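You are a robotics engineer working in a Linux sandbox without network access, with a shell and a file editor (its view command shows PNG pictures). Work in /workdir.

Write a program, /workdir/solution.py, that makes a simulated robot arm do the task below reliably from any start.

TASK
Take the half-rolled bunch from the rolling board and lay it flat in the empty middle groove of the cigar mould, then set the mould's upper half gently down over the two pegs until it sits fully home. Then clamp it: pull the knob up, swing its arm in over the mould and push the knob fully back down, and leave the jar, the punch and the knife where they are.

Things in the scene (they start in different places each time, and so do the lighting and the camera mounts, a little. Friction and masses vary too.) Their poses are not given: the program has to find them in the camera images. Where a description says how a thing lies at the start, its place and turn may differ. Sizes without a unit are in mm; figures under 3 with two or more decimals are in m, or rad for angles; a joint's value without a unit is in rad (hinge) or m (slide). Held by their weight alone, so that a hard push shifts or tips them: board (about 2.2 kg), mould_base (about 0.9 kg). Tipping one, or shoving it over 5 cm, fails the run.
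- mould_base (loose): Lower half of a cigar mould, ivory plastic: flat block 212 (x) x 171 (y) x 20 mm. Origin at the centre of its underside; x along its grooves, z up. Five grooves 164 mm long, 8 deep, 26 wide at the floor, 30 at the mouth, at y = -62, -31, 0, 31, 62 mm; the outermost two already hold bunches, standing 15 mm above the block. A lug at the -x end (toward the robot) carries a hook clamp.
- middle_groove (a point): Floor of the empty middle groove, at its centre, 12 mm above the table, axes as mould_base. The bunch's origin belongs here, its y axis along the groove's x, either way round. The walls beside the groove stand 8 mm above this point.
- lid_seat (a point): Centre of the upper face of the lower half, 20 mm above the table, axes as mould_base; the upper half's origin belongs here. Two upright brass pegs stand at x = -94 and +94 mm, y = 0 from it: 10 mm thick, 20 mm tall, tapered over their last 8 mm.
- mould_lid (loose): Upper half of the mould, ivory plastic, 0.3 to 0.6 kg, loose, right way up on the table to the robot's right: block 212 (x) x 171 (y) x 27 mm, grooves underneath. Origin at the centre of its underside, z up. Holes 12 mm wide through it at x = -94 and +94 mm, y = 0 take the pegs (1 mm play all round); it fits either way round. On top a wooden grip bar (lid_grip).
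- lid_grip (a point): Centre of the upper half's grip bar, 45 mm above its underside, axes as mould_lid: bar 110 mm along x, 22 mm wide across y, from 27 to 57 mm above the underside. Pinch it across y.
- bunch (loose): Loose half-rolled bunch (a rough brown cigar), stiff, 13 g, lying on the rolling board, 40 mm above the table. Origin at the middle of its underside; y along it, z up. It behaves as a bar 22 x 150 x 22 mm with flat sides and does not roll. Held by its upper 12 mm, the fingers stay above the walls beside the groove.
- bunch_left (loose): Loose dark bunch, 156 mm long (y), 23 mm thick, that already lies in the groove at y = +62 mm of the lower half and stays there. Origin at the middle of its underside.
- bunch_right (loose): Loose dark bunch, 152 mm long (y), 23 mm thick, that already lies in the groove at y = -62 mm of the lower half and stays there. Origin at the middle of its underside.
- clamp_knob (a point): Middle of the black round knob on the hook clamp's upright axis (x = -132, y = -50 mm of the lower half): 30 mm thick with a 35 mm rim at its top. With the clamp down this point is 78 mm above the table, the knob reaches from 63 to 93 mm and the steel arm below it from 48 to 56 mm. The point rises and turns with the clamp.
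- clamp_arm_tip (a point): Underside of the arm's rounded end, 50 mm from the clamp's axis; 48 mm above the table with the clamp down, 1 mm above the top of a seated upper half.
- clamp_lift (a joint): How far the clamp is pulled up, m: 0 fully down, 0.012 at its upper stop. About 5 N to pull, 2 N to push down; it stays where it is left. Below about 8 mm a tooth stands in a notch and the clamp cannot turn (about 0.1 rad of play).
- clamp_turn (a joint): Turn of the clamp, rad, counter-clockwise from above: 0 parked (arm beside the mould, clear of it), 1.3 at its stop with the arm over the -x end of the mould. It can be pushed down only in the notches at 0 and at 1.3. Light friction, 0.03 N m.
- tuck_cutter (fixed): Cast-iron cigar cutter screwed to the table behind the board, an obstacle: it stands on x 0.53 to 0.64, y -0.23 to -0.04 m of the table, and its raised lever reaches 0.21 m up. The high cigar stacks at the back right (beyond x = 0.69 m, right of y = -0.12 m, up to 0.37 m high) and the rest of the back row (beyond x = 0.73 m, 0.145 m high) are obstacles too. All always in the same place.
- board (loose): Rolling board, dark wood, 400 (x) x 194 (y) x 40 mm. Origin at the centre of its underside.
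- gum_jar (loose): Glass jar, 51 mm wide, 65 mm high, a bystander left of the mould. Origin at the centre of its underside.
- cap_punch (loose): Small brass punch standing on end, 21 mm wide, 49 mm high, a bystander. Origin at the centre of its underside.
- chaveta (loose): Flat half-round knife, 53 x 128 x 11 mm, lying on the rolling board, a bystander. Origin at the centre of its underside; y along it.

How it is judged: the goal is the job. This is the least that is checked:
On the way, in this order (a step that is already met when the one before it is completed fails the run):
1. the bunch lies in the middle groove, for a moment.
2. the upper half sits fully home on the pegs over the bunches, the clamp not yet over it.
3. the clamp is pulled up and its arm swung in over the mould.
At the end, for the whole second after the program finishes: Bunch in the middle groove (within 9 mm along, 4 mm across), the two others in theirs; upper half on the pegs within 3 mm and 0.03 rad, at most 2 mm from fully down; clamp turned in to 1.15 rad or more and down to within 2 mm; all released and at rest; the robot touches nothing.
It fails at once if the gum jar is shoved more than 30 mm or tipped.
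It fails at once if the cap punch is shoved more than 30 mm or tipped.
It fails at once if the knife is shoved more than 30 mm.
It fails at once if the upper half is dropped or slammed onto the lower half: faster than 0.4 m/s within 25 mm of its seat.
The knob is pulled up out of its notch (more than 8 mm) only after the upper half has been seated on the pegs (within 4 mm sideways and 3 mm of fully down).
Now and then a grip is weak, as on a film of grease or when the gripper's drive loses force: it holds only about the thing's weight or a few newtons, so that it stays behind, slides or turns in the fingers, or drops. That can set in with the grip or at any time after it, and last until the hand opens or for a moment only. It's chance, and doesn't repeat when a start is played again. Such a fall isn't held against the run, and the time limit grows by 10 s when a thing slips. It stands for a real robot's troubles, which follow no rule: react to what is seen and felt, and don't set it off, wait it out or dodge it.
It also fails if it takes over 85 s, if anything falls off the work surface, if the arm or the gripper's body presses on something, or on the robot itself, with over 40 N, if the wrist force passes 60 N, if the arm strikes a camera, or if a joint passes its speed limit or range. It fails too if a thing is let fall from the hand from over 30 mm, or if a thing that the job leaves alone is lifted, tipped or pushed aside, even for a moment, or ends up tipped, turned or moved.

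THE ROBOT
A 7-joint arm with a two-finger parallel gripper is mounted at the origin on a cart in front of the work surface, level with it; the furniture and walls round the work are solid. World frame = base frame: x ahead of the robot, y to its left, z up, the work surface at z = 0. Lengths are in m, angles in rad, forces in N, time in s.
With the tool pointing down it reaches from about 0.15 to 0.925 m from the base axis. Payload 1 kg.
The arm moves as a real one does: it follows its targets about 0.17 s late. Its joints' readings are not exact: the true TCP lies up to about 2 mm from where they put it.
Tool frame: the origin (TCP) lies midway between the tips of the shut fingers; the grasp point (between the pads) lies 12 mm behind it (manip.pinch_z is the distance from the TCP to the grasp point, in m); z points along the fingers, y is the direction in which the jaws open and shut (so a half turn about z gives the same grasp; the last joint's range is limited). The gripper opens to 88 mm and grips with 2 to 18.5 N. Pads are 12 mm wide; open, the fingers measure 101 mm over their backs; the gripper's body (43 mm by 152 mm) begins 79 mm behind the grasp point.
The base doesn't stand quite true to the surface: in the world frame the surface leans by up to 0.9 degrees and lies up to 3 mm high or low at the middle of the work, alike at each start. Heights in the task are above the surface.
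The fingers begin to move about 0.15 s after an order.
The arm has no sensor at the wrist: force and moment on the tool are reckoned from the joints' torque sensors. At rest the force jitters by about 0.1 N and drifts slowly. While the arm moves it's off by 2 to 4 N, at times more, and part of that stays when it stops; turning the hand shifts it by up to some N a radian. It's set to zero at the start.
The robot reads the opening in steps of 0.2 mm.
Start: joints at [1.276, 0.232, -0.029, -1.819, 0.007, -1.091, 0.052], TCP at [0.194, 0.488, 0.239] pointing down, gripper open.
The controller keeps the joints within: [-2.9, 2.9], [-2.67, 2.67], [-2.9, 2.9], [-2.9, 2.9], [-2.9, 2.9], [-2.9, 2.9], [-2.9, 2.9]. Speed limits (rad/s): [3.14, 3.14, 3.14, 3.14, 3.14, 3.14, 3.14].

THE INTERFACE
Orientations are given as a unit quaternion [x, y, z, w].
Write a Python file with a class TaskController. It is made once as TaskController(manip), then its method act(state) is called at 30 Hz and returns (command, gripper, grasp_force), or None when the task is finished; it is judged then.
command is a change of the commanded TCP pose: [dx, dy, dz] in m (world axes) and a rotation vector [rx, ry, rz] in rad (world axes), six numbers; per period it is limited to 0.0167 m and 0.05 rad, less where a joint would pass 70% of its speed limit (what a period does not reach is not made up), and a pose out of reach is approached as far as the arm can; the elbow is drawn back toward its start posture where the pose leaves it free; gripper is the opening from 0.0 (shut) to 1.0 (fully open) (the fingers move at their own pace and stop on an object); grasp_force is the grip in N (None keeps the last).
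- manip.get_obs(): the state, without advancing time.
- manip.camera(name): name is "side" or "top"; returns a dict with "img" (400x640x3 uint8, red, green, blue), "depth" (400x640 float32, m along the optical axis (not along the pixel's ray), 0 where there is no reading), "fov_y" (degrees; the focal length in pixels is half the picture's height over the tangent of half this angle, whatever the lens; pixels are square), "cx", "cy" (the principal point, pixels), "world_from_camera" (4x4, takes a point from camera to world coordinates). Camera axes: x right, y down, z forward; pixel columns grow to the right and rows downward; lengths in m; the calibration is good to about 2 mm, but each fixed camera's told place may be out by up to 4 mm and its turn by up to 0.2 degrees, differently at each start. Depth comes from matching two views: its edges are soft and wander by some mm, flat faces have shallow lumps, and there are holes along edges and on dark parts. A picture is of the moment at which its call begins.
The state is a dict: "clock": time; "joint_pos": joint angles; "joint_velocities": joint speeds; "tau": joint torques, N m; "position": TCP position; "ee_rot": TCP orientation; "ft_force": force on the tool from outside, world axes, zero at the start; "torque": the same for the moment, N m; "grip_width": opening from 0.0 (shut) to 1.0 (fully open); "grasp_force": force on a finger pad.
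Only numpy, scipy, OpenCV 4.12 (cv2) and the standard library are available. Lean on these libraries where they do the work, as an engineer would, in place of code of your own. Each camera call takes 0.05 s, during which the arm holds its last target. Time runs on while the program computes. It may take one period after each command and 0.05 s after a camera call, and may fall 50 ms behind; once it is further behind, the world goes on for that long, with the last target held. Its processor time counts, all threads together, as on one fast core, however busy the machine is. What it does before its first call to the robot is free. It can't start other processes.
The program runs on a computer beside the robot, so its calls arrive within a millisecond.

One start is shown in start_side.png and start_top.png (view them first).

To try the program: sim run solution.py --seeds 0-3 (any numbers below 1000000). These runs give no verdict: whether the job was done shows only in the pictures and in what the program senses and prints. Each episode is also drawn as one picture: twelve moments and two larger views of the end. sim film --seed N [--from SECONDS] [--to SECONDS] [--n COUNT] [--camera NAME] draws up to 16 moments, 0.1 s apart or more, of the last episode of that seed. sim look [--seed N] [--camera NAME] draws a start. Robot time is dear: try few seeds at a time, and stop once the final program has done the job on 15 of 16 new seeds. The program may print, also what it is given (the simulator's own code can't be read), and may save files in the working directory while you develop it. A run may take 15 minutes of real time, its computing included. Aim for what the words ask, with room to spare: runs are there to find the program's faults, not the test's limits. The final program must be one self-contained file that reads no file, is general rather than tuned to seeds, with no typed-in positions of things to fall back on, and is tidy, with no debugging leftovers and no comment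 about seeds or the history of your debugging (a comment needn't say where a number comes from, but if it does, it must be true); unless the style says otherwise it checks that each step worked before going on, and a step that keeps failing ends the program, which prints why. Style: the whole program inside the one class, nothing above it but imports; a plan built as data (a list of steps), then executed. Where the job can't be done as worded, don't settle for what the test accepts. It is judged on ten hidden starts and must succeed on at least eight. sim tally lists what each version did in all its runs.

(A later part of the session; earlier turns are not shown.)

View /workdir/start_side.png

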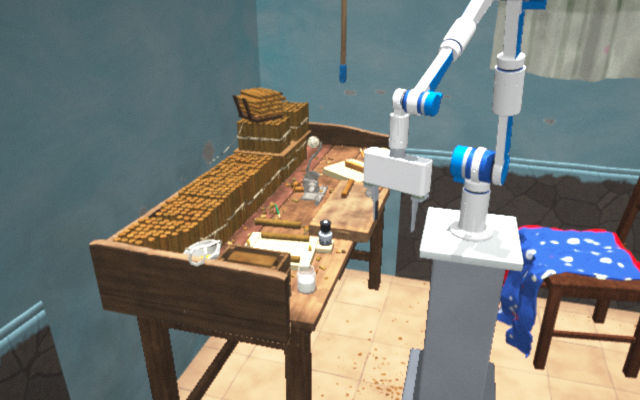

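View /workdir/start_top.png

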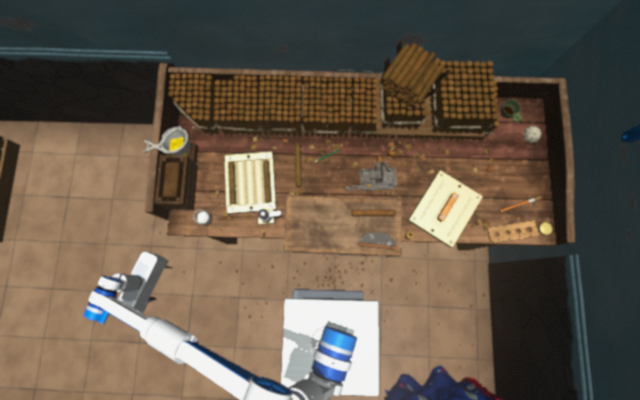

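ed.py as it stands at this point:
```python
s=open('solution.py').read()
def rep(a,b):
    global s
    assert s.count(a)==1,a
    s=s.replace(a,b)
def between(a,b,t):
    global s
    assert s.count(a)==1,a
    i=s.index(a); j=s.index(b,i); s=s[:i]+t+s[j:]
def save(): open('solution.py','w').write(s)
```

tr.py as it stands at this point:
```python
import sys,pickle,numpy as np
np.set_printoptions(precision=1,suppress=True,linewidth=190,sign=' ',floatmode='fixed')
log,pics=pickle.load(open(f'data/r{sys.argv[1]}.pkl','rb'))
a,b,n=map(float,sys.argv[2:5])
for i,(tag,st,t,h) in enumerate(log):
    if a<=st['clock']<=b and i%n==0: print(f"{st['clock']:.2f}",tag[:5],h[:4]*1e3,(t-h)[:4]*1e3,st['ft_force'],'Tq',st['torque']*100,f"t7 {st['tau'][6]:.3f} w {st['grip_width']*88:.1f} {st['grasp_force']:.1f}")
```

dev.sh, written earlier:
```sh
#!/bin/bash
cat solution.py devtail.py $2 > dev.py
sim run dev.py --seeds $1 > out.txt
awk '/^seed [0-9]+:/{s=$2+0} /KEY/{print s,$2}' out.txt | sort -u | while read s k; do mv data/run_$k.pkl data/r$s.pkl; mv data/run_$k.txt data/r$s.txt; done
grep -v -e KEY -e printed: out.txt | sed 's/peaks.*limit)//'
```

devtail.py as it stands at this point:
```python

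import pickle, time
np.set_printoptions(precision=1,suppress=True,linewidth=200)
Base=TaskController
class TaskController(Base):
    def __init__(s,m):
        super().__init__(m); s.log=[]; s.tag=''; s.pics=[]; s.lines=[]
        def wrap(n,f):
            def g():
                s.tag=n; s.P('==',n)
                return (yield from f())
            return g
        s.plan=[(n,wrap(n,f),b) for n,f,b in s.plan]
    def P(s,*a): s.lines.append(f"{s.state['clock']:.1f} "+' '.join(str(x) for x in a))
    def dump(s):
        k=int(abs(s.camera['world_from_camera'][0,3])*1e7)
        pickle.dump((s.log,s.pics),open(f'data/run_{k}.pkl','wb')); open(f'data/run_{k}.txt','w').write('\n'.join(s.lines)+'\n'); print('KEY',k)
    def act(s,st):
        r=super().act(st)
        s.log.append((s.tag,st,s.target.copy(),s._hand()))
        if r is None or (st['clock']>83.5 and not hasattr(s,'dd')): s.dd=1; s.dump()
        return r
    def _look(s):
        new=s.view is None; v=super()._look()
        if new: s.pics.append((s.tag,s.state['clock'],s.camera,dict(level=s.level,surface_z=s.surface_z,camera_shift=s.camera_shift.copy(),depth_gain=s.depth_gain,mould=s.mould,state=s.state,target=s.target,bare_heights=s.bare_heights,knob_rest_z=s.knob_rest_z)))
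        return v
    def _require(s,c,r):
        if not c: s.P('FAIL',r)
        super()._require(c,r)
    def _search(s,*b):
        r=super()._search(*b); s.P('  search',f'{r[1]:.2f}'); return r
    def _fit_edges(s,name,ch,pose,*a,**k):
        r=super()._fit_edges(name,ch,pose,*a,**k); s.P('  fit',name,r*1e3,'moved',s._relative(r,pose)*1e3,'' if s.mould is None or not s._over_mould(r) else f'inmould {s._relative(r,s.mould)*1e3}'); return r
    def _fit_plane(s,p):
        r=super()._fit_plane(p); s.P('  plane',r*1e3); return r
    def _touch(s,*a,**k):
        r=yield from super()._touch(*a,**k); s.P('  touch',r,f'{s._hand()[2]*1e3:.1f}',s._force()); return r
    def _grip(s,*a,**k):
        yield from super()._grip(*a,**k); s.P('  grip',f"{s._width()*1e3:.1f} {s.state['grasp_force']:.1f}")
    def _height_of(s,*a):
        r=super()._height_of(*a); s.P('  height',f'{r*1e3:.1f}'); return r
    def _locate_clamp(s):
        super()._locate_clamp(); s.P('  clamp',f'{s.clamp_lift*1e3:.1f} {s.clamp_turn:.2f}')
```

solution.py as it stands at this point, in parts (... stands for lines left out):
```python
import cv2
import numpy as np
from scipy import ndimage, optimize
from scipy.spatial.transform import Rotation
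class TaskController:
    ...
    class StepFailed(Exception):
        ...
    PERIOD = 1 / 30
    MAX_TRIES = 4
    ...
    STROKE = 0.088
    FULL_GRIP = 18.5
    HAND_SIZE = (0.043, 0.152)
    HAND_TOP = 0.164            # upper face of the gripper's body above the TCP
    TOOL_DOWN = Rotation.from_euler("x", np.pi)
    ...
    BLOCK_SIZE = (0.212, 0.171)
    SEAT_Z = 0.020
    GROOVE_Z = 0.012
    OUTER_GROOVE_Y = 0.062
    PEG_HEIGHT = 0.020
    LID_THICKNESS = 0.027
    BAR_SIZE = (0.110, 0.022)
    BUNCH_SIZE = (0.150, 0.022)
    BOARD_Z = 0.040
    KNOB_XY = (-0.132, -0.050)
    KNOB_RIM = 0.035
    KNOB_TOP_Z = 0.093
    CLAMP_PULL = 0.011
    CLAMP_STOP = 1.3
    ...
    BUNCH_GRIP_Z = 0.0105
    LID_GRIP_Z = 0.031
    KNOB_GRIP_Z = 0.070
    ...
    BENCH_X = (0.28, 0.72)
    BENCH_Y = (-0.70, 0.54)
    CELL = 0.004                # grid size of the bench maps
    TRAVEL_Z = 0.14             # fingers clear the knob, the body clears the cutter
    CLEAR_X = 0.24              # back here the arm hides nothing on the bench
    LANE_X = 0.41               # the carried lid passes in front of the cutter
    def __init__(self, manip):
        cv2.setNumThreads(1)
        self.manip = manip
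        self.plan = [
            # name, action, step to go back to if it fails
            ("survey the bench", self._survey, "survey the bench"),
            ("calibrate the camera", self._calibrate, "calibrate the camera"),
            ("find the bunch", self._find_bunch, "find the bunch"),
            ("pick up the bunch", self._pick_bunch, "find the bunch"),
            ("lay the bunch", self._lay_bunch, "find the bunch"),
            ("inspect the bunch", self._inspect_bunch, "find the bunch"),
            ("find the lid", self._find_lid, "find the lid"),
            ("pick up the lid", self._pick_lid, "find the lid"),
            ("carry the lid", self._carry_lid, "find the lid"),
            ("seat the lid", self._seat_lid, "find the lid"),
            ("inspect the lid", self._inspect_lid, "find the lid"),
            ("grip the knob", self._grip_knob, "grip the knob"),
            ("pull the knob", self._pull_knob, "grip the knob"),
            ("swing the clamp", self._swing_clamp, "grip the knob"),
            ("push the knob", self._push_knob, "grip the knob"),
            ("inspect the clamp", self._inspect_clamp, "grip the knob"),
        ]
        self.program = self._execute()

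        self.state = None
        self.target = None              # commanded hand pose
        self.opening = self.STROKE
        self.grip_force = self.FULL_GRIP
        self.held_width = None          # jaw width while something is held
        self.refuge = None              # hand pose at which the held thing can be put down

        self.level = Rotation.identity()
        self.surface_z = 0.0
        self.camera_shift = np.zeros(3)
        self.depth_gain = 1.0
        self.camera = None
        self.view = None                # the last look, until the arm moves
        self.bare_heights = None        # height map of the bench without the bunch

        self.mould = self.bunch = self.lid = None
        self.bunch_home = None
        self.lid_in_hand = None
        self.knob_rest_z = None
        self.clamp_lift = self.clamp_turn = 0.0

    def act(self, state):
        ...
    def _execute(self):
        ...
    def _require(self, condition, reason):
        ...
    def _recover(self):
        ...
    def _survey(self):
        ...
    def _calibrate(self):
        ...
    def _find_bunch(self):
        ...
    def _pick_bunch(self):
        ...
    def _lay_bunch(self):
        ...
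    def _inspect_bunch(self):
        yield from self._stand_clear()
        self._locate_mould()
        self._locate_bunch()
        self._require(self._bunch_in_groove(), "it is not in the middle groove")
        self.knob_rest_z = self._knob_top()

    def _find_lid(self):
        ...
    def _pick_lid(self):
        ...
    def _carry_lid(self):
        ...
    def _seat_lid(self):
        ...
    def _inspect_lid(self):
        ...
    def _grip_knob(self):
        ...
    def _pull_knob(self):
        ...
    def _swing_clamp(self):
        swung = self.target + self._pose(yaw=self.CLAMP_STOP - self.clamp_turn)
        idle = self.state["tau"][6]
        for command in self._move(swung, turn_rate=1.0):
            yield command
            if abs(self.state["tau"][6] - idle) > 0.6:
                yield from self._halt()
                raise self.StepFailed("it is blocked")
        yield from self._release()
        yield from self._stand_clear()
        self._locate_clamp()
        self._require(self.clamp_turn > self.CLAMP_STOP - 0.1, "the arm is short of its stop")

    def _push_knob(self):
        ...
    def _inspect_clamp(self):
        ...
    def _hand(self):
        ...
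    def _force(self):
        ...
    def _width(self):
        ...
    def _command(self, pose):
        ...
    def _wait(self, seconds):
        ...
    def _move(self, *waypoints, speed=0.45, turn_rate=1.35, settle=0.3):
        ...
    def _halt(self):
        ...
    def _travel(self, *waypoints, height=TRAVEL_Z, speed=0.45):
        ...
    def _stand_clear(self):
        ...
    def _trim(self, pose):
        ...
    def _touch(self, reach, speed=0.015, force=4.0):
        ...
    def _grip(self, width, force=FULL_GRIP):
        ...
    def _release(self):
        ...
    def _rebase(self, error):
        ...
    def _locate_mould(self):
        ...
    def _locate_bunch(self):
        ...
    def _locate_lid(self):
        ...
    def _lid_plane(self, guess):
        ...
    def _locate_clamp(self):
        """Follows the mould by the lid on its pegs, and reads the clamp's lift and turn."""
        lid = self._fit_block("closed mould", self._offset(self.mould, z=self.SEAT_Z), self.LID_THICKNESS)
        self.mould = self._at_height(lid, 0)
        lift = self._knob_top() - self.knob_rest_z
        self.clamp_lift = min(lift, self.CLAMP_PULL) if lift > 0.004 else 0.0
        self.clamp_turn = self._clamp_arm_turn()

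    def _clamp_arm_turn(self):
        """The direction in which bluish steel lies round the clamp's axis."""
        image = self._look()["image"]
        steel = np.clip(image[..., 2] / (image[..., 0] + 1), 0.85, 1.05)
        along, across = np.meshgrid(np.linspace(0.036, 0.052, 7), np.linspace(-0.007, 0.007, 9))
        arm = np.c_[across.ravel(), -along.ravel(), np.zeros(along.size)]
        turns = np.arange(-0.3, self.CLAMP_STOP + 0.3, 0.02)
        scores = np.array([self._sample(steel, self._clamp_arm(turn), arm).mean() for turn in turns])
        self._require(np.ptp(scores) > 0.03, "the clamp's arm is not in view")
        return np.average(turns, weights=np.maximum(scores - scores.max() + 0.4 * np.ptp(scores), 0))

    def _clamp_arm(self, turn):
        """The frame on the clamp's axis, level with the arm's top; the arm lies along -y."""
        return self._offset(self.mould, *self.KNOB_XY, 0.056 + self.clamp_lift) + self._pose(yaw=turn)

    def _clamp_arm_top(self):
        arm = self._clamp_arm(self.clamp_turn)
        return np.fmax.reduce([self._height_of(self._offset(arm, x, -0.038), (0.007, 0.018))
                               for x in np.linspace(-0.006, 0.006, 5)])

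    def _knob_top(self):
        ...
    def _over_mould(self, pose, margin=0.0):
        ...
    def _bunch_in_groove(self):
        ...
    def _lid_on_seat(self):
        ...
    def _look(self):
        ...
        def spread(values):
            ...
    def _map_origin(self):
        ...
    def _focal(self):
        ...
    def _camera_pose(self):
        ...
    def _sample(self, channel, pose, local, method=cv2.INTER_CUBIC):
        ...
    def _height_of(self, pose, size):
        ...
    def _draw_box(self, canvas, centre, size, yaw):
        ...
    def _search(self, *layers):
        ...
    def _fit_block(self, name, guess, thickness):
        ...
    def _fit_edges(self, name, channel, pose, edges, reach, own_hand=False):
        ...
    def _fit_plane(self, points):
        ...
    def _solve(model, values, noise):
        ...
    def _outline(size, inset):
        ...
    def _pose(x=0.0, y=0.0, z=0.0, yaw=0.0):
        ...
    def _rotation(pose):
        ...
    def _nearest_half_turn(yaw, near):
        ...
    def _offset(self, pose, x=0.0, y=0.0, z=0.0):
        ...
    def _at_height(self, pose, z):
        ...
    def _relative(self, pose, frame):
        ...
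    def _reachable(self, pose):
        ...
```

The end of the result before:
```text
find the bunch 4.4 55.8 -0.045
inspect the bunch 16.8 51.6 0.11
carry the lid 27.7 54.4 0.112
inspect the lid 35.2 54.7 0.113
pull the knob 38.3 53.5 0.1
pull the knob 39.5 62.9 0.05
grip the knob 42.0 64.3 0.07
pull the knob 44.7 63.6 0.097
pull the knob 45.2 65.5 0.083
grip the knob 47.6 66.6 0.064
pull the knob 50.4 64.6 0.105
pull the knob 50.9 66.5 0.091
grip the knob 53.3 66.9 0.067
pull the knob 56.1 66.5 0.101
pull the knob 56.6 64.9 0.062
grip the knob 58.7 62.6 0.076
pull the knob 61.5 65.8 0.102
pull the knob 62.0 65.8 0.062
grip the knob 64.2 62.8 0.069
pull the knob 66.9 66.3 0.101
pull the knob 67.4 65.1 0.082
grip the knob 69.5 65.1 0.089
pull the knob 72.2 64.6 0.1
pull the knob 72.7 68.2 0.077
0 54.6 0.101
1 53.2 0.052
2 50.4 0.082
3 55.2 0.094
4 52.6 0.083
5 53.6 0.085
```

```bash
cd /workdir; python3 - <<'E'
from ed import *
rep("        self.clamp_turn = self._clamp_arm_turn()\n","        turn = self._clamp_arm_bearing() - self.parked_bearing\n        self.clamp_turn = turn if turn > 0.1 else 0.0\n")
rep("def _clamp_arm_turn","def _clamp_arm_bearing")
rep("        self.knob_rest_z = self._knob_top()\n","        self.parked_top, self.parked_bearing = self._knob_top(), self._clamp_arm_bearing()\n")
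rep("self.knob_rest_z = None","self.parked_top = self.parked_bearing = None")
rep("- self.knob_rest_z","- self.parked_top")
rep("self._clamp_arm(self.clamp_turn)","self._clamp_arm(self.parked_bearing + self.clamp_turn)")
between("        turns = np.arange(-0.3","    def _clamp_arm_top",'''        bearings = np.arange(-0.3, self.CLAMP_STOP + 0.4, 0.02)
        scores = np.array([self._sample(steel, self._clamp_arm(bearing), arm).mean() for bearing in bearings])
        self._require(np.ptp(scores) > 0.03, "the clamp's arm is not in view")
        return np.average(bearings, weights=np.maximum(scores - scores.max() + 0.4 * np.ptp(scores), 0))

    def _clamp_arm(self, bearing):
        """The frame on the clamp's axis, level with the arm's top; the arm lies along -y."""
        return self._offset(self.mould, *self.KNOB_XY, 0.056 + self.clamp_lift) + self._pose(yaw=bearing)

''')
rep("self.CLAMP_STOP - self.clamp_turn)","self.CLAMP_STOP - 0.01 - self.clamp_turn)")
save()
E
sed -i 's/knob_rest_z=s.knob_rest_z/parked_top=s.parked_top,parked_bearing=s.parked_bearing/' devtail.py; ./dev.sh 0-2; for i in 0 1 2; do grep -v -e height -e search data/r$i.txt; echo; done
```

```text
seed 0: ran (66.04 s, 0.86 s of it while the program computed)
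  : {'wrist_N': 15.71, 'joint_speed': 0.61}
    32.8 s: could not seat the lid: it stops 6 mm above its seat
    Done: the bunch is in the mould, the lid seated and the clamp closed.
seed 1: ran (49.53 s, 0.74 s of it while the program computed)
  : {'wrist_N': 14.07, 'joint_speed': 0.36}
    Done: the bunch is in the mould, the lid seated and the clamp closed.
seed 2: ran (49.51 s, 0.62 s of it while the program computed)
  : {'wrist_N': 13.41, 'joint_speed': 0.58}
    Done: the bunch is in the mould, the lid seated and the clamp closed.
seed 0 drawn, picture: /workdir/pics/film_12_0.png
seed 1 drawn, picture: /workdir/pics/film_12_1.png
seed 2 drawn, picture: /workdir/pics/film_12_2.png
3 run
0.0 == survey the bench
0.0   plane [ 8.4  0.6 -6.9]
0.0   fit mould [ 565.   331.9   20.  -393.7    0.     0. ] moved [ 1.   0.3  0.  42.6] 
0.0 == calibrate the camera
2.8   fit hand [ 527.8  140.5  280.3    0.7 -258.    -0.2] moved [3.7 0.1 0.  0. ] 
2.8 == find the bunch
4.7   fit mould [ 561.1  331.7   20.  -393.8    0.     0. ] moved [-3.5 -1.7  0.  -0. ] inmould [-3.5 -1.7 20.  -0. ]
4.7   fit bunch [ 417.8  -72.7   52.7 1160.8    0.     0. ] moved [-1.5  1.7  0.  26.3] 
4.7 == pick up the bunch
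8.4   touch True 44.7 [-2.5  1.4 13.5]
9.5   grip 21.4 14.0
10.2 == lay the bunch
14.7   touch True 23.3 [ 1.  -5.2  5.9]
15.2 == inspect the bunch
17.1   fit mould [ 560.   330.7   20.  -394.     0.     0. ] moved [-0.  -0.   0.  -0.2] inmould [-0.  -0.  20.  -0.2]
17.1   fit bunch [ 562.6  331.3   23.8 -397.4    0.     0. ] moved [-2.6  2.4  0.  38.9] inmould [ 2.2  1.5 23.8 -3.4]
17.1 == find the lid
17.1   plane [ -5.8 -11.6  27. ]
17.1   fit lid [ 538.  -435.7   27.   656.5    0.     0. ] moved [ 4.1  2.4  0.  45.7] 
17.1 == pick up the lid
22.3   touch True 27.2 [-0.3  2.   6.9]
23.2   grip 21.9 18.5
24.3 == carry the lid
27.9   plane [ 13.   13.7 112. ]
27.9   fit lid [411.4  64.3 116.7   5.   -1.7  -0.1] moved [1.2 0.8 0.  5.4] 
27.9   fit mould [ 560.   330.7   20.  -393.6    0.     0. ] moved [-0.  -0.   0.   0.4] inmould [-0.  -0.  20.   0.4]
27.9 == seat the lid
32.8   touch True 56.7 [ 0.1 -5.5  6.8]
32.8 FAIL it stops 6 mm above its seat
36.4   touch True 76.5 [-2.9 -2.3 19.1]
36.9 == find the lid
38.4   plane [-0.5 18.8 67.5]
38.4   fit lid [412.3  64.6  67.5   5.1   0.    0. ] moved [0.3 0.6 0.  5.1] 
38.4 == pick up the lid
41.3   touch True 67.0 [ 0.5 -2.2 13.1]
42.3   grip 21.9 18.5
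42.9 == carry the lid
43.6   plane [ 11.5  16.3 117.6]
43.6   fit lid [409.7  64.5 116.8   4.   -1.5  -0.3] moved [-0.5  0.7 -0.   3.4] 
43.6   fit mould [ 559.1  330.3   20.  -394.3    0.     0. ] moved [-0.7 -0.7  0.  -0.7] inmould [-0.7 -0.7 20.  -0.7]
43.6 == seat the lid
48.8   touch True 51.5 [ 1.4 -5.   6.5]
49.2 == inspect the lid
51.1   plane [  7.4 -10.3  46.9]
51.1   fit lid [ 559.9  330.8   46.9 -396.1    0.     0. ] moved [ -4.8   1.2   0.  -47. ] inmould [ 0.5  0.7 46.9 -1.8]
51.1 == grip the knob
51.1   fit closed mould [ 559.8  330.8   47.  -396.1    0.     0. ] moved [ 0.5  0.7  0.  -1.8] inmould [ 0.5  0.7 47.  -1.8]
51.1   clamp 0.0 0.00
54.3   grip 33.7 18.5
54.3 == pull the knob
55.5 == swing the clamp
60.0   fit closed mould [ 563.1  331.5   47.  -404.8    0.     0. ] moved [ 2.7  1.9  0.  -8.8] inmould [ 2.7  1.9 47.  -8.8]
60.0   clamp 10.4 1.26
60.0 == push the knob
63.0   touch True 93.1 [-0.2 -5.4  9.9]
63.0 == inspect the clamp
64.5   fit closed mould [ 563.1  331.5   47.  -404.8    0.     0. ] moved [ 0.  0.  0. -0.] inmould [ 0.  0. 47. -0.]
64.5   clamp 0.0 1.27

0.0 == survey the bench
0.0   plane [  5.3   2.6 -11.5]
0.0   fit mould [552.5 378.1  20.  166.5   0.    0. ] moved [-3.8 -1.3  0.  -8. ] 
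0.0 == calibrate the camera
2.8   fit hand [ 511.1  136.9  279.2    0.7 -249.6   -0.2] moved [-2.   5.2 -0.   0. ] 
2.8 == find the bunch
4.7   fit mould [554.5 372.9  20.  166.6   0.    0. ] moved [ 1.1 -5.4  0.   0.1] inmould [ 1.1 -5.4 20.   0.1]
4.7   fit bunch [  434.5    53.9    52.8 -1305.7     0.      0. ] moved [2.7 1.8 0.  3.3] 
4.7 == pick up the bunch
7.8   touch True 50.6 [-6.1  3.9 14.3]
8.9   grip 21.4 14.0
9.5 == lay the bunch
13.7   touch True 23.1 [-3.3  0.   5.2]
14.2 == inspect the bunch
16.1   fit mould [552.  370.4  20.  166.2   0.    0. ] moved [-0.1 -0.   0.  -0.3] inmould [-0.1 -0.  20.  -0.3]
16.1   fit bunch [552.1 370.8  24.  184.1   0.    0. ] moved [-4.1 -0.5  0.   9.6] inmould [ 0.1  0.4 24.  17.9]
16.1 == find the lid
16.1   plane [  0.2 -13.5  26.9]
16.1   fit lid [ 524.6 -406.1   26.9 -284.1    0.     0. ] moved [-0.1  1.9  0.  64.9] 
16.1 == pick up the lid
21.2   touch True 28.3 [-4.3  2.   8.4]
22.2   grip 21.9 18.5
23.2 == carry the lid
26.6   plane [  2.4  -8.7 116. ]
26.6   fit lid [411.1  49.2 116.7   2.7  -1.7  -0.1] moved [ 0.9 -0.5  0.   3.2] 
26.6   fit mould [552.  370.4  20.  166.2   0.    0. ] moved [ 0.  0.  0. -0.] inmould [ 0.  0. 20. -0.]
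26.6 == seat the lid
32.1   touch True 51.3 [-4.7 -1.   6.8]
32.6 == inspect the lid
34.4   plane [-2.8 -1.6 46.6]
34.4   fit lid [552.5 371.2  46.6 165.    0.    0. ] moved [ 0.3 -0.9  0.  -9.5] inmould [ 0.6  0.7 46.6 -1.2]
34.4 == grip the knob
34.4   fit closed mould [552.4 371.1  47.  165.    0.    0. ] moved [ 0.5  0.6  0.  -1.2] inmould [ 0.5  0.6 47.  -1.2]
34.4   clamp 0.0 0.00
37.7   grip 33.7 18.5
37.7 == pull the knob
38.8 == swing the clamp
43.4   fit closed mould [553.4 372.3  47.  161.4   0.    0. ] moved [ 1.2  1.   0.  -3.6] inmould [ 1.2  1.  47.  -3.6]
43.4   clamp 11.0 1.28
43.4 == push the knob
46.5   touch True 92.5 [-5.1 -1.3 10.8]
46.5 == inspect the clamp
48.0   fit closed mould [553.4 372.3  47.  161.3   0.    0. ] moved [-0.  -0.   0.  -0.1] inmould [-0.  -0.  47.  -0.1]
48.0   clamp 0.0 1.27

0.0 == survey the bench
0.0   plane [ 3.6  2.  -1.7]
0.0   fit mould [ 540.9  328.    20.  -345.4    0.     0. ] moved [-2.9 -1.1  0.   3.7] 
0.0 == calibrate the camera
2.8   fit hand [ 505.7  124.5  280.9    0.7 -251.2   -0.1] moved [ 4.8  0.3 -0.   0. ] 
2.8 == find the bunch
4.6   fit mould [ 536.   327.6   20.  -345.6    0.     0. ] moved [-4.5 -2.   0.  -0.2] inmould [-4.5 -2.  20.  -0.2]
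4.6   fit bunch [ 441.4  -17.9   53.1 1524.4    0.     0. ] moved [-2.1  2.4  0.  40.9] 
4.6 == pick up the bunch
8.7   touch True 41.7 [-2.3  0.2 12.7]
9.8   grip 21.4 13.1
10.4 == lay the bunch
15.4   touch True 19.7 [-2.4 -0.9  5.9]
15.8 == inspect the bunch
17.7   fit mould [ 531.2  318.9   20.  -360.5    0.     0. ] moved [ -1.3  -9.4   0.  -14.9] inmould [ -1.3  -9.4  20.  -14.9]
17.7   fit bunch [ 531.2  321.2   22.8 -361.     0.     0. ] moved [ -4.9  -0.5   0.  -11.9] inmould [-0.8  2.2 22.8 -0.5]
17.7 == find the lid
17.7   plane [ 8.2  5.  26.1]
17.7   fit lid [ 483.4 -342.    26.1  308.3    0.     0. ] moved [-0.1  2.1  0.  46.5] 
17.7 == pick up the lid
22.4   touch True 27.8 [-1.9  0.9 10. ]
23.4   grip 21.9 18.5
24.4 == carry the lid
27.4   plane [  3.  -13.8 116.8]
27.4   fit lid [410.   48.5 116.7   1.6  -1.7  -0.1] moved [-0.2  1.3  0.   2.1] 
27.4   fit mould [ 531.2  318.9   20.  -360.3    0.     0. ] moved [-0.  -0.   0.   0.1] inmould [-0.  -0.  20.   0.1]
27.4 == seat the lid
32.5   touch True 51.6 [-3.8 -2.8  7.9]
33.0 == inspect the lid
34.8   plane [ 1.7  4.3 46.6]
34.8   fit lid [ 531.2  319.9   46.6 -360.5    0.     0. ] moved [ -0.8  -0.4   0.  -11.5] inmould [-0.3  0.9 46.6 -0.2]
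34.8 == grip the knob
34.8   fit closed mould [ 531.1  319.8   47.  -360.7    0.     0. ] moved [-0.4  0.8  0.  -0.4] inmould [-0.4  0.8 47.  -0.4]
34.8   clamp 0.0 0.00
38.0   grip 33.5 18.5
38.0 == pull the knob
39.2 == swing the clamp
43.6   fit closed mould [ 534.6  321.4   47.  -374.9    0.     0. ] moved [  2.7   2.7   0.  -14.2] inmould [  2.7   2.7  47.  -14.2]
43.6   clamp 11.0 1.29
43.6 == push the knob
46.6   touch True 92.4 [-2.7 -1.7  9.7]
46.6 == inspect the clamp
48.1   fit closed mould [ 534.6  321.4   47.  -374.5    0.     0. ] moved [0.  0.  0.  0.4] inmould [ 0.   0.  47.   0.4]
48.1   clamp 0.0 1.29
```

View /workdir/pics/film_12_2.png

```bash
cd /workdir; python3 tr.py 0 23 28.2 6; echo; python3 tr.py 0 32.3 33 2; echo; python3 tr.py 2 8.5 10.6 4;echo; python3 tr.py 2 14.2 16.5 3; echo; python3 tr.py 2 37.3 42 4
```

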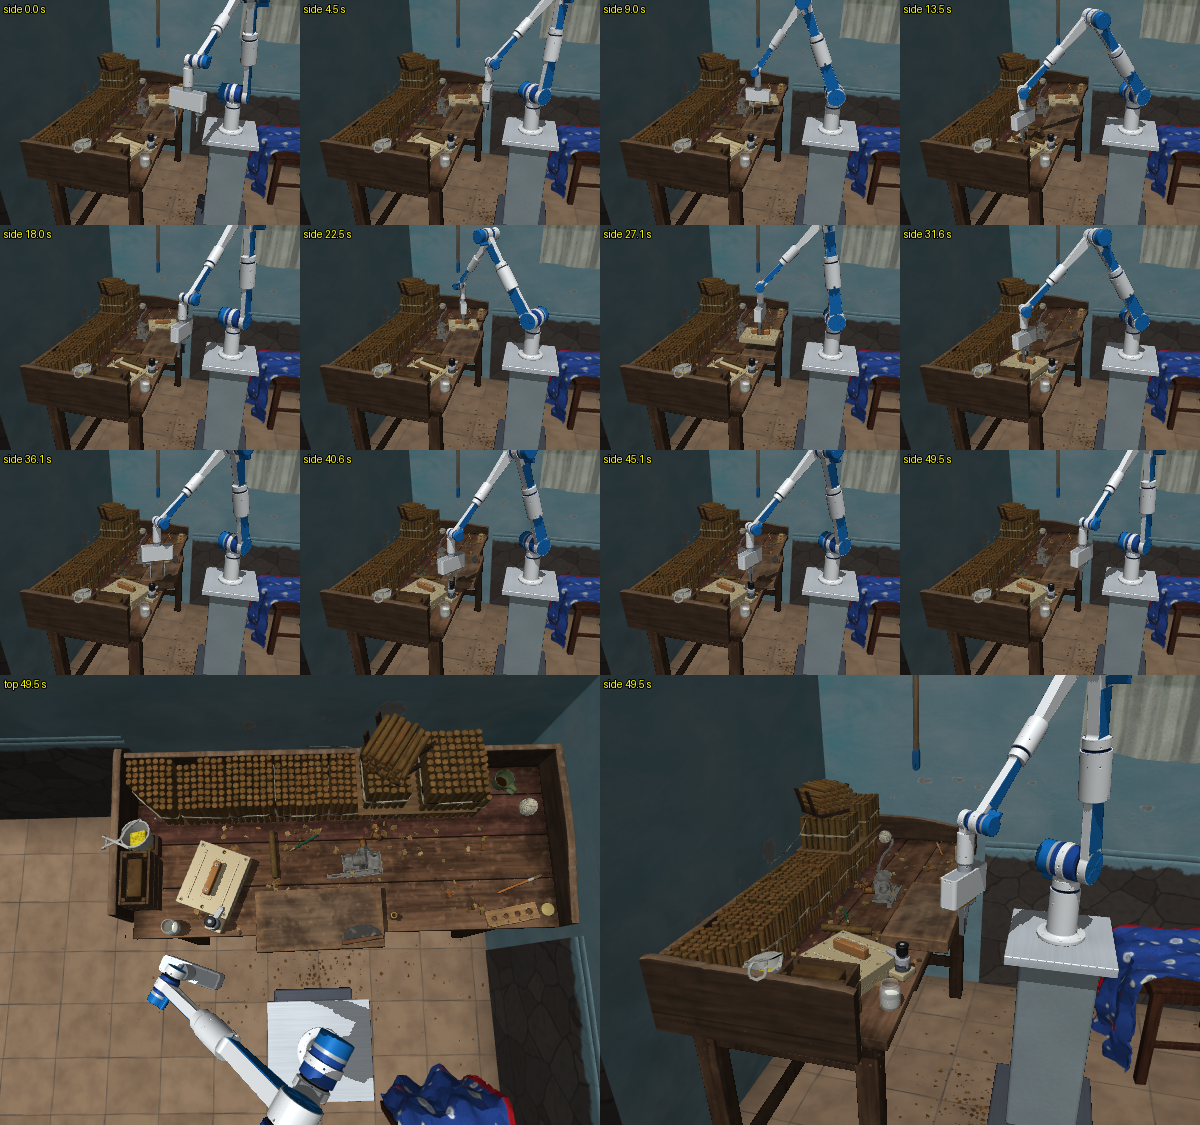

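```text
23.05 pick  [ 538.1 -435.2   31.5  656.5] [-0.1 -0.5 -0.3  0.0] [ 2.1 -1.0 -1.8] Tq [-12.9 -30.0  -6.7] t7 -0.015 w 21.9 18.5
23.25 pick  [ 538.0 -435.2   31.6  656.3] [-0.0 -0.6  0.7  0.2] [ 2.0 -1.0 -2.5] Tq [-13.4 -29.3  -9.3] t7 -0.032 w 21.9 18.5
23.45 pick  [ 537.4 -434.5   33.3  656.8] [ 0.6 -1.3 13.7 -0.2] [ 1.8 -0.7 -3.8] Tq [-11.1 -28.2  -6.8] t7 -0.018 w 21.9 18.5
23.65 pick  [ 536.2 -433.4   47.7  656.8] [ 1.8 -2.3 25.8 -0.3] [ 0.8 -1.6 -5.4] Tq [-28.7 -15.4  -1.7] t7 0.043 w 21.9 18.5
23.85 pick  [ 537.9 -435.0   75.8  656.6] [ 0.0 -0.7 25.0 -0.1] [ 2.1 -0.7 -6.0] Tq [-18.7 -35.4  -8.2] t7 -0.017 w 21.9 18.5
24.05 pick  [ 538.3 -435.4  102.4  656.6] [-0.4 -0.3 15.4 -0.0] [ 2.3 -0.7 -6.5] Tq [-23.2 -41.8  -8.6] t7 -0.017 w 21.9 18.5
24.25 pick  [ 538.4 -435.5  117.9  656.5] [-0.4 -0.2  2.1 -0.0] [ 2.7 -0.8 -4.7] Tq [-16.3 -44.2  -9.9] t7 -0.032 w 21.9 18.5
24.45 carry [ 537.9 -435.5  120.7  649.1] [-18.8  -0.3  -0.7 -89.3] [ 2.2 -2.3 -4.9] Tq [-40.9 -35.4  -4.5] t7 0.027 w 21.9 18.5
24.65 carry [ 517.6 -434.4  120.6  538.8] [ -43.9   -1.3   -0.6 -212.3] [ 2.1 -0.8 -4.2] Tq [-12.0 -33.7  -5.9] t7 0.020 w 21.9 18.5
24.85 carry [ 472.4 -435.6  120.9  314.3] [ -44.0    1.0   -0.9 -220.0] [ 2.8 -2.4 -4.9] Tq [-42.3 -46.5 -15.0] t7 -0.060 w 21.9 18.5
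25.05 carry [ 429.2 -433.7  121.2   99.5] [-19.2  11.8  -1.2 -99.5] [ 2.2 -3.0 -4.8] Tq [-50.4 -36.8 -17.0] t7 -0.094 w 21.9 18.5
25.25 carry [ 411.6 -420.8  121.3    9.7] [-1.6 24.8 -1.3 -9.7] [ 2.5 -4.5 -4.9] Tq [-74.9 -39.9 -18.9] t7 -0.114 w 21.9 18.5
25.45 carry [ 409.8 -394.3  121.1   -2.2] [ 0.2 36.0 -1.1  2.2] [ 3.1 -3.6 -5.0] Tq [-61.0 -49.5 -19.9] t7 -0.113 w 21.9 18.5
25.65 carry [ 410.5 -355.2  121.0   -1.2] [-0.5 44.2 -1.0  1.2] [ 3.1 -3.7 -4.8] Tq [-62.5 -50.7 -19.4] t7 -0.132 w 21.9 18.5
25.85 carry [ 410.8 -307.7  121.2   -1.3] [-0.8 51.0 -1.2  1.3] [ 2.3 -3.8 -5.1] Tq [-64.9 -38.2 -16.9] t7 -0.068 w 21.9 18.5
26.05 carry [ 410.9 -253.3  121.3   -1.3] [-0.9 54.9 -1.3  1.3] [ 2.8 -3.6 -4.3] Tq [-58.5 -47.6 -18.4] t7 -0.124 w 21.9 18.5
26.25 carry [ 410.9 -195.1  121.3   -1.2] [-0.9 55.7 -1.3  1.2] [ 2.7 -3.7 -4.9] Tq [-65.8 -45.0 -19.4] t7 -0.094 w 21.9 18.5
26.45 carry [ 410.9 -136.5  121.4   -0.9] [-0.9 53.4 -1.4  0.9] [ 3.2 -3.8 -5.0] Tq [-65.7 -51.5 -20.3] t7 -0.125 w 21.9 18.5
26.65 carry [410.9 -80.7 121.4  -0.5] [-0.9 48.1 -1.4  0.5] [ 2.6 -3.3 -5.2] Tq [-61.3 -39.6 -18.7] t7 -0.090 w 21.9 18.5
26.85 carry [410.7 -30.7 121.4   0.0] [-0.7 40.0 -1.4 -0.0] [ 1.8 -4.1 -5.2] Tq [-73.7 -30.4 -15.4] t7 -0.058 w 21.9 18.5
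27.05 carry [ 410.6   10.6  121.4    0.5] [-0.6 29.7 -1.4 -0.5] [ 3.5 -3.2 -5.6] Tq [-59.1 -57.0 -21.7] t7 -0.134 w 21.9 18.5
27.25 carry [ 409.8   40.8  121.3    0.8] [ 0.2 17.7 -1.3 -0.8] [ 3.5 -2.6 -5.2] Tq [-48.0 -56.0 -20.2] t7 -0.149 w 21.9 18.5
27.45 carry [ 409.7   58.2  121.4    0.9] [ 0.3  5.0 -1.4 -0.9] [ 3.5 -3.0 -4.3] Tq [-49.7 -58.5 -20.1] t7 -0.152 w 21.9 18.5
27.65 carry [ 410.1   64.1  120.9    3.3] [-0.1 -0.9 -0.9 -3.3] [ 2.5 -2.7 -4.6] Tq [-46.8 -41.5 -15.9] t7 -0.099 w 21.9 18.5
27.85 carry [410.1  63.6 120.7  -0.3] [-0.1 -0.4 -0.7  0.3] [ 2.2 -3.0 -4.5] Tq [-50.5 -36.0 -14.7] t7 -0.233 w 21.9 18.5
28.20 seat  [410.1  63.6 120.8  -0.1] [-0.1 -0.4  7.3  0.1] [ 2.2 -2.9 -4.8] Tq [-49.1 -35.3 -14.2] t7 -0.179 w 21.9 18.5

32.33 seat  [ 558.2  330.2   64.8 -398.9] [-0.2 -0.4 -4.5 -0.1] [ 2.8 -4.4 -3.8] Tq [-71.7 -48.5 -25.1] t7 -0.317 w 21.9 18.5
32.40 seat  [ 558.2  330.2   63.5 -398.9] [-0.2 -0.4 -4.5 -0.0] [ 3.0 -4.0 -3.9] Tq [-66.4 -51.8 -23.8] t7 -0.302 w 21.9 18.5
32.47 seat  [ 558.2  330.2   62.2 -398.9] [-0.2 -0.4 -4.5 -0.0] [ 2.7 -4.2 -4.3] Tq [-71.1 -44.1 -23.6] t7 -0.290 w 21.9 18.5
32.53 seat  [ 558.2  330.2   60.9 -398.9] [-0.2 -0.4 -4.5 -0.0] [ 2.8 -4.7 -4.5] Tq [-79.6 -45.2 -25.8] t7 -0.326 w 21.9 18.5
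32.60 seat  [ 558.2  330.2   59.5 -398.9] [-0.2 -0.4 -4.5 -0.0] [ 2.9 -5.3 -4.3] Tq [-88.9 -47.4 -27.4] t7 -0.344 w 21.9 18.5
32.67 seat  [ 558.2  330.2   58.2 -398.9] [-0.2 -0.4 -4.5 -0.0] [ 2.9 -5.5 -4.1] Tq [-91.1 -48.5 -29.3] t7 -0.353 w 21.9 18.5
32.73 seat  [ 558.3  330.2   56.9 -398.9] [-0.3 -0.4 -4.6 -0.1] [ 2.7 -4.4 -1.7] Tq [-83.5 -37.3 -26.2] t7 -0.311 w 21.9 18.5
32.80 seat  [ 558.3  330.3   56.7 -398.7] [-0.3 -0.5  0.0 -0.2] [ 0.4 -5.5  5.9] Tq [-118.1   10.3  -27.8] t7 -0.319 w 21.9 18.5
32.87 seat  [ 558.9  330.5   56.6 -398.8] [-0.9 -0.7  2.5 -0.1] [ 0.0 -5.2  8.1] Tq [-121.3   25.7  -22.6] t7 -0.304 w 21.9 18.5
32.93 seat  [ 558.9  330.5   56.7 -398.6] [-0.9 -0.7  9.5 -0.3] [ 1.1 -4.9  4.3] Tq [-115.0    3.6  -24.2] t7 -0.308 w 21.9 18.5
33.00 seat  [ 558.4  330.2   57.1 -398.6] [-0.4 -0.4 19.9 -0.4] [ 3.1 -4.3 -3.0] Tq [-68.8 -45.1 -21.5] t7 -0.251 w 21.9 18.5

8.56 pick  [ 441.7  -17.5   43.1 1524.5] [-0.2 -0.4 -3.6 -0.0] [ 0.2 -0.5  0.1] Tq [ 1.0 -0.2 -3.9] t7 0.043 w 46.0 0.0
8.69 pick  [ 441.7  -17.5   40.0 1524.5] [-0.2 -0.4  0.6 -0.0] [-2.3  0.2 12.7] Tq [20.6 46.4 -5.5] t7 -0.005 w 46.0 6.2
8.82 pick  [ 441.7  -17.5   40.2 1524.4] [-0.2 -0.4  8.3  0.0] [ 0.2 -0.7  0.5] Tq [ 5.3  7.4 -7.1] t7 0.005 w 46.0 0.2
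8.96 pick  [ 439.8  -17.6   44.3 1524.4] [ 1.6 -0.3  6.3  0.0] [ 0.8 -0.2 -1.2] Tq [ 0.8 12.8 -0.3] t7 0.078 w 46.0 0.0
9.09 pick  [ 440.7  -17.6   49.4 1524.3] [ 0.7 -0.3  1.1  0.1] [ 0.2  0.1 -0.4] Tq [-0.8  5.0  1.5] t7 0.077 w 46.0 0.0
9.22 pick  [ 441.2  -17.5   50.7 1524.5] [ 0.3 -0.4 -0.2 -0.0] [ 0.1 -0.7 -0.9] Tq [ 3.1  6.3 -5.3] t7 0.032 w 46.0 0.0
9.36 pick  [ 441.3  -17.5   51.0 1524.4] [ 0.1 -0.4 -0.4 -0.0] [ 0.1 -0.5 -0.7] Tq [ 3.0  5.2 -4.5] t7 0.024 w 31.6 0.0
9.49 pick  [ 441.6  -17.5   51.1 1524.4] [-0.2 -0.4 -0.6 -0.0] [-0.2 -0.7 -0.7] Tq [ 4.0  4.7 -5.3] t7 0.028 w 21.4 14.0
9.62 pick  [ 441.8  -17.5   51.3 1524.5] [-0.4 -0.4 -0.7 -0.0] [-0.4 -0.7 -0.5] Tq [ 3.6  1.6 -5.8] t7 0.008 w 21.4 13.5
9.76 pick  [ 442.1  -17.5   51.4 1524.5] [-0.6 -0.4 -0.2 -0.1] [-0.3 -0.6 -0.4] Tq [ 3.2  1.5 -5.8] t7 0.014 w 21.4 13.1
9.89 pick  [ 441.9  -17.5   51.9 1524.5] [-0.5 -0.4 13.3 -0.1] [-0.3 -0.8 -1.2] Tq [ 3.5  5.0 -7.1] t7 -0.012 w 21.4 13.1
10.03 pick  [ 440.1  -17.5   59.9 1524.2] [ 1.3 -0.4 32.3  0.2] [-0.1 -0.2 -0.8] Tq [ 0.4  2.0 -1.0] t7 0.059 w 21.4 13.1
10.16 pick  [ 441.0  -16.9   81.6 1525.4] [ 0.4 -1.0 38.9 -1.0] [ 0.2 -0.0 -1.4] Tq [ 2.0  8.6 -0.9] t7 0.068 w 21.4 13.1
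10.29 pick  [ 441.9  -17.0  109.1 1525.3] [-0.4 -1.0 28.9 -0.9] [ 0.3 -0.4 -0.8] Tq [ 2.0  6.5 -2.3] t7 0.050 w 21.4 13.1
10.43 lay t [ 442.5  -17.0  131.0 1525.3] [-1.0 -0.6  9.0 -2.6] [ 0.4 -0.6 -0.5] Tq [ 3.9  7.6 -3.9] t7 0.021 w 21.4 13.1
10.56 lay t [ 442.2  -17.0  139.1 1522.7] [  0.6   4.2   0.9 -25.7] [-0.4 -0.8 -0.7] Tq [ 2.6  5.7 -5.1] t7 0.016 w 21.4 13.1

14.22 lay t [ 535.9  327.6   37.2 -345.5] [-0.5 -0.6 -4.7 -0.0] [-0.7 -0.8 -0.0] Tq [ 2.4 -1.6 -2.0] t7 0.043 w 21.4 13.1
14.32 lay t [ 536.0  327.6   35.8 -345.5] [-0.6 -0.7 -4.8 -0.0] [-0.7 -0.4 -0.0] Tq [ 0.9 -2.0 -3.4] t7 0.035 w 21.4 13.1
14.43 lay t [ 535.8  327.5   33.8 -345.5] [-0.4 -0.6 -4.3 -0.0] [-0.7 -0.7  0.1] Tq [ 0.9 -1.5 -2.5] t7 0.035 w 21.4 13.1
14.53 lay t [ 535.7  327.4   31.9 -345.5] [-0.3 -0.5 -3.9 -0.0] [-0.8 -0.7  0.1] Tq [ 1.4 -2.2 -3.1] t7 0.037 w 21.4 13.1
14.62 lay t [ 535.7  327.4   30.2 -345.5] [-0.3 -0.5 -3.7 -0.0] [-0.5 -0.3  0.4] Tq [-1.3 -0.6 -1.5] t7 0.043 w 21.4 13.1
14.72 lay t [ 535.7  327.4   28.7 -345.5] [-0.2 -0.4 -3.7 -0.0] [-0.4 -0.8 -0.1] Tq [ 3.0 -1.0  0.2] t7 0.051 w 21.4 13.1
14.82 lay t [ 535.6  327.4   27.1 -345.5] [-0.2 -0.4 -3.6 -0.0] [-1.0 -0.9 -0.1] Tq [ 4.0 -4.8 -3.8] t7 0.024 w 21.4 13.1
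14.93 lay t [ 535.6  327.4   25.6 -345.5] [-0.2 -0.4 -3.6 -0.0] [-1.1 -0.6 -0.1] Tq [ 3.0 -3.3 -4.1] t7 -0.004 w 21.4 13.1
15.03 lay t [ 535.6  327.3   24.1 -345.6] [-0.2 -0.3 -3.6  0.1] [-1.4 -0.6  0.1] Tq [ -1.5  -4.7 -10.0] t7 -0.026 w 21.4 13.1
15.12 lay t [ 535.7  327.2   22.7 -345.8] [-0.3 -0.2 -3.7  0.2] [-2.2 -0.6  1.7] Tq [ -7.8   0.9 -13.3] t7 -0.059 w 21.4 13.1
15.22 lay t [ 535.9  327.1   21.4 -345.9] [-0.5 -0.2 -3.9  0.4] [-2.1 -0.8  1.8] Tq [-12.9   1.3 -13.6] t7 -0.062 w 21.4 13.1
15.32 lay t [ 536.0  327.1   19.9 -346.0] [-0.6 -0.2  0.0  0.5] [-1.9 -0.5  3.1] Tq [ -6.7   0.0 -12.4] t7 -0.064 w 21.4 13.6
15.43 lay t [ 536.3  327.3   19.5 -346.0] [-0.8 -0.3  0.4  0.5] [-2.7 -1.2  7.1] Tq [-17.0  22.9 -11.0] t7 -0.037 w 21.4 13.4
15.53 lay t [ 536.4  327.3   19.6 -345.8] [-1.0 -0.4  0.3  0.2] [-1.1 -0.6  3.3] Tq [-18.7  -4.9  -9.0] t7 -0.030 w 22.1 1.0
15.62 lay t [ 535.9  329.4   19.5 -343.8] [-0.5 -2.4  0.4 -1.8] [-0.8  1.4  1.8] Tq [ 24.7 -15.8  -9.5] t7 -0.040 w 35.4 1.0
15.72 lay t [ 535.4  329.0   19.6 -344.0] [-0.0 -2.0  0.3 -1.6] [-0.9  1.1  0.7] Tq [ 31.5 -13.3  -7.9] t7 -0.022 w 40.7 0.9
15.82 inspe [ 535.2  328.3   19.7 -344.4] [ 0.2 -1.4  0.9 -1.2] [-1.0  1.7 -0.2] Tq [ 30.2 -15.6 -12.6] t7 -0.056 w 41.2 0.7
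15.93 inspe [ 535.1  327.7   19.9 -344.9] [ 0.4 -0.7  9.8 -0.7] [-1.2  1.8  0.3] Tq [ 22.9 -13.0 -13.0] t7 -0.068 w 41.4 0.5
16.02 inspe [ 534.6  325.8   22.8 -346.2] [  0.8   1.1  25.4   0.6] [-1.6 -0.1  0.3] Tq [ -3.6  -5.4 -10.6] t7 -0.055 w 41.4 0.0
16.12 inspe [ 533.5  324.7   33.0 -346.9] [  1.9   2.3  39.8   1.3] [-1.7 -0.6 -0.9] Tq [ 5.4 -7.2 -8.7] t7 -0.022 w 41.4 0.0
16.23 inspe [ 534.2  325.5   52.2 -346.5] [  1.2   1.5  46.4   0.9] [-0.8 -2.0 -1.0] Tq [15.0 -5.0  1.2] t7 0.083 w 41.4 0.0
16.32 inspe [ 534.8  325.9   76.0 -346.4] [-1.8  1.0 44.8  0.9] [-1.6 -0.5 -1.2] Tq [ 11.1 -10.6 -10.3] t7 -0.025 w 41.4 0.0
16.43 inspe [ 534.9  326.2  100.6 -346.9] [-15.1   0.8  35.0   1.4] [-0.5 -0.2 -1.0] Tq [10.3 -7.1 -4.3] t7 0.023 w 41.4 0.0

37.41 grip  [  389.8   319.6    70.3 -1310.8] [-0.2 -0.4 -0.3  0.1] [-1.1  0.6  0.5] Tq [-3.2 -0.2 -6.0] t7 0.009 w 58.0 0.0
37.54 grip  [  389.8   319.6    70.5 -1310.7] [-0.2 -0.4 -0.5  0.0] [-1.2  0.5  0.5] Tq [-2.4  0.5 -5.7] t7 0.003 w 53.9 0.0
37.67 grip  [  389.7   319.5    70.6 -1310.7] [-0.1 -0.4 -0.6 -0.0] [-1.3  0.4  0.7] Tq [-0.8  2.4 -5.8] t7 0.024 w 33.7 18.5
37.81 grip  [  389.7   319.6    70.7 -1310.6] [-0.1 -0.4 -0.7 -0.1] [-1.1  0.4  0.4] Tq [-1.4  0.9 -4.7] t7 0.024 w 33.5 18.5
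37.94 grip  [  389.7   319.6    70.7 -1310.6] [-0.1 -0.4 -0.7 -0.1] [-1.2  0.3  0.4] Tq [-1.8  1.6 -3.6] t7 0.033 w 33.5 18.5
38.23 pull  [  389.7   319.5    70.7 -1310.7] [-0.1 -0.4 -0.1 -0.0] [-1.2  0.3  0.2] Tq [-1.6  3.3 -2.8] t7 0.026 w 33.5 18.5
38.36 pull  [  389.7   319.5    70.7 -1310.7] [-0.1 -0.4  1.9 -0.0] [-1.0  0.3 -2.1] Tq [-0.9 -0.5 -3.5] t7 0.019 w 33.5 18.5
38.49 pull  [  389.4   319.3    71.6 -1310.3] [ 0.2 -0.1  4.0 -0.4] [ 0.1  0.5 -4.5] Tq [ 12.3 -27.4   1.9] t7 0.057 w 33.5 18.5
38.62 pull  [  389.0   318.8    74.2 -1310.3] [ 0.6  0.4  4.4 -0.4] [-0.1  0.9 -4.7] Tq [ 12.3 -32.3   1.5] t7 0.076 w 33.5 18.5
38.76 pull  [  389.0   318.8    77.5 -1310.5] [ 0.5  0.4  3.1 -0.2] [-0.8  0.9 -4.8] Tq [  3.6 -22.7  -0.8] t7 0.062 w 33.5 18.5
38.89 pull  [  389.1   318.9    80.0 -1310.7] [ 0.5  0.3  1.0 -0.0] [-1.3  0.6 -4.7] Tq [ -4.5 -14.3  -2.4] t7 0.061 w 33.5 18.5
39.02 pull  [  389.1   318.9    81.1 -1310.7] [ 0.5  0.3 -0.1  0.0] [-1.5  0.4 -4.7] Tq [-7.9 -9.6 -2.9] t7 0.039 w 33.5 18.5
39.16 pull  [  389.2   319.1    81.3 -1310.9] [ 0.4  0.1 -0.3  0.2] [-1.9  0.4 -5.0] Tq [-10.1  -4.3  -5.1] t7 0.013 w 33.5 18.5
39.44 swing [  389.3   319.4    81.5 -1310.7] [ 0.3 -0.2 -0.5 13.3] [-2.6 -0.1 -5.1] Tq [-9.2  6.1 -5.3] t7 -0.012 w 33.5 18.5
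39.58 swing [  389.4   319.6    81.6 -1302.3] [ 0.2 -0.4 -0.6 44.3] [-3.2 -0.5 -5.4] Tq [-8.6 12.7 -8.1] t7 -0.150 w 33.5 18.5
39.71 swing [  389.9   320.2    82.0 -1272.0] [-0.3 -1.0 -1.0 77.7] [-3.4 -1.1 -4.8] Tq [-6.6 22.2 -2.8] t7 -0.096 w 33.5 18.5
39.84 swing [  390.0   320.3    82.1 -1218.6] [ -0.5  -1.1  -1.1 109.8] [-4.2 -0.1 -5.3] Tq [ -7.8  18.1 -12.9] t7 -0.204 w 33.5 18.5
39.98 swing [  389.8   320.2    82.1 -1143.0] [ -0.3  -1.0  -1.1 138.0] [-4.3 -1.3 -4.5] Tq [-6.8 27.4 -5.5] t7 -0.128 w 33.5 18.5
40.11 swing [  389.9   320.2    82.1 -1047.7] [ -0.4  -1.1  -1.1 160.5] [-3.6 -1.1 -5.6] Tq [-3.9 21.0 -6.7] t7 -0.146 w 33.5 18.5
40.24 swing [ 389.9  320.2   82.1 -936.7] [ -0.4  -1.0  -1.1 176.4] [-3.2 -1.9 -4.0] Tq [-7.3 32.5 -1.1] t7 -0.088 w 33.5 18.5
40.38 swing [ 390.0  320.1   82.1 -814.6] [ -0.4  -0.9  -1.1 185.1] [-2.6 -1.3 -5.2] Tq [-5.8 26.6 -5.2] t7 -0.128 w 33.5 18.5
40.51 swing [ 390.0  320.0   82.1 -686.3] [ -0.5  -0.8  -1.1 186.2] [-4.2 -1.8 -5.4] Tq [ -4.3  17.9 -13.8] t7 -0.212 w 33.5 18.5
40.64 swing [ 390.1  319.9   82.1 -557.3] [ -0.5  -0.7  -1.1 179.6] [-3.8 -0.6 -5.1] Tq [-12.8  19.1 -19.3] t7 -0.272 w 33.5 18.5
40.77 swing [ 390.2  319.9   82.1 -432.7] [ -0.6  -0.7  -1.1 165.7] [-3.2 -1.6 -5.5] Tq [ -7.4  17.5 -13.8] t7 -0.220 w 33.5 18.5
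40.91 swing [ 390.3  319.8   82.1 -317.7] [ -0.8  -0.6  -1.1 144.9] [-3.0 -1.1 -5.4] Tq [-11.7  17.0 -17.4] t7 -0.241 w 33.5 18.5
41.04 swing [ 390.5  319.8   82.2 -217.1] [ -0.9  -0.6  -1.2 118.1] [-1.8 -2.2 -5.4] Tq [-7.5 19.0 -6.9] t7 -0.129 w 33.5 18.5
41.17 swing [ 390.6  319.8   82.2 -134.9] [-1.0 -0.6 -1.2 86.5] [-2.6 -2.4 -5.0] Tq [-10.4  13.9 -13.1] t7 -0.184 w 33.5 18.5
41.31 swing [390.6 319.8  82.2 -74.7] [-1.1 -0.6 -1.2 51.3] [-1.9 -1.7 -5.2] Tq [-10.9  15.0  -9.3] t7 -0.167 w 33.5 18.5
41.44 swing [390.7 319.9  82.3 -37.7] [-1.1 -0.7 -1.3 17.0] [-1.8 -2.2 -5.3] Tq [-12.5   8.1 -11.7] t7 -0.194 w 33.5 18.5
41.58 swing [390.5 320.0  82.3 -24.7] [-1.0 -0.8 -1.3  4.0] [-0.1 -1.3 -5.6] Tq [  6.9  -9.5 -10.8] t7 -0.164 w 33.5 18.4
41.71 swing [390.4 319.7  82.5 -21.9] [-0.9 -0.6 -1.5  1.3] [-0.1 -1.1 -5.6] Tq [  7.0 -14.7 -13.5] t7 -0.202 w 33.5 18.4
41.84 swing [390.4 319.8  82.6 -21.3] [-0.9 -0.6 -1.6  0.6] [-0.5 -1.6 -4.4] Tq [  1.2 -14.1 -16.9] t7 -0.227 w 33.5 18.4
41.98 swing [390.8 320.9  83.2 -19.5] [-1.2 -1.7 -2.2 -1.1] [-1.5 -0.9 -1.0] Tq [ 12.7  -6.3 -10.3] t7 -0.178 w 47.6 0.0
```

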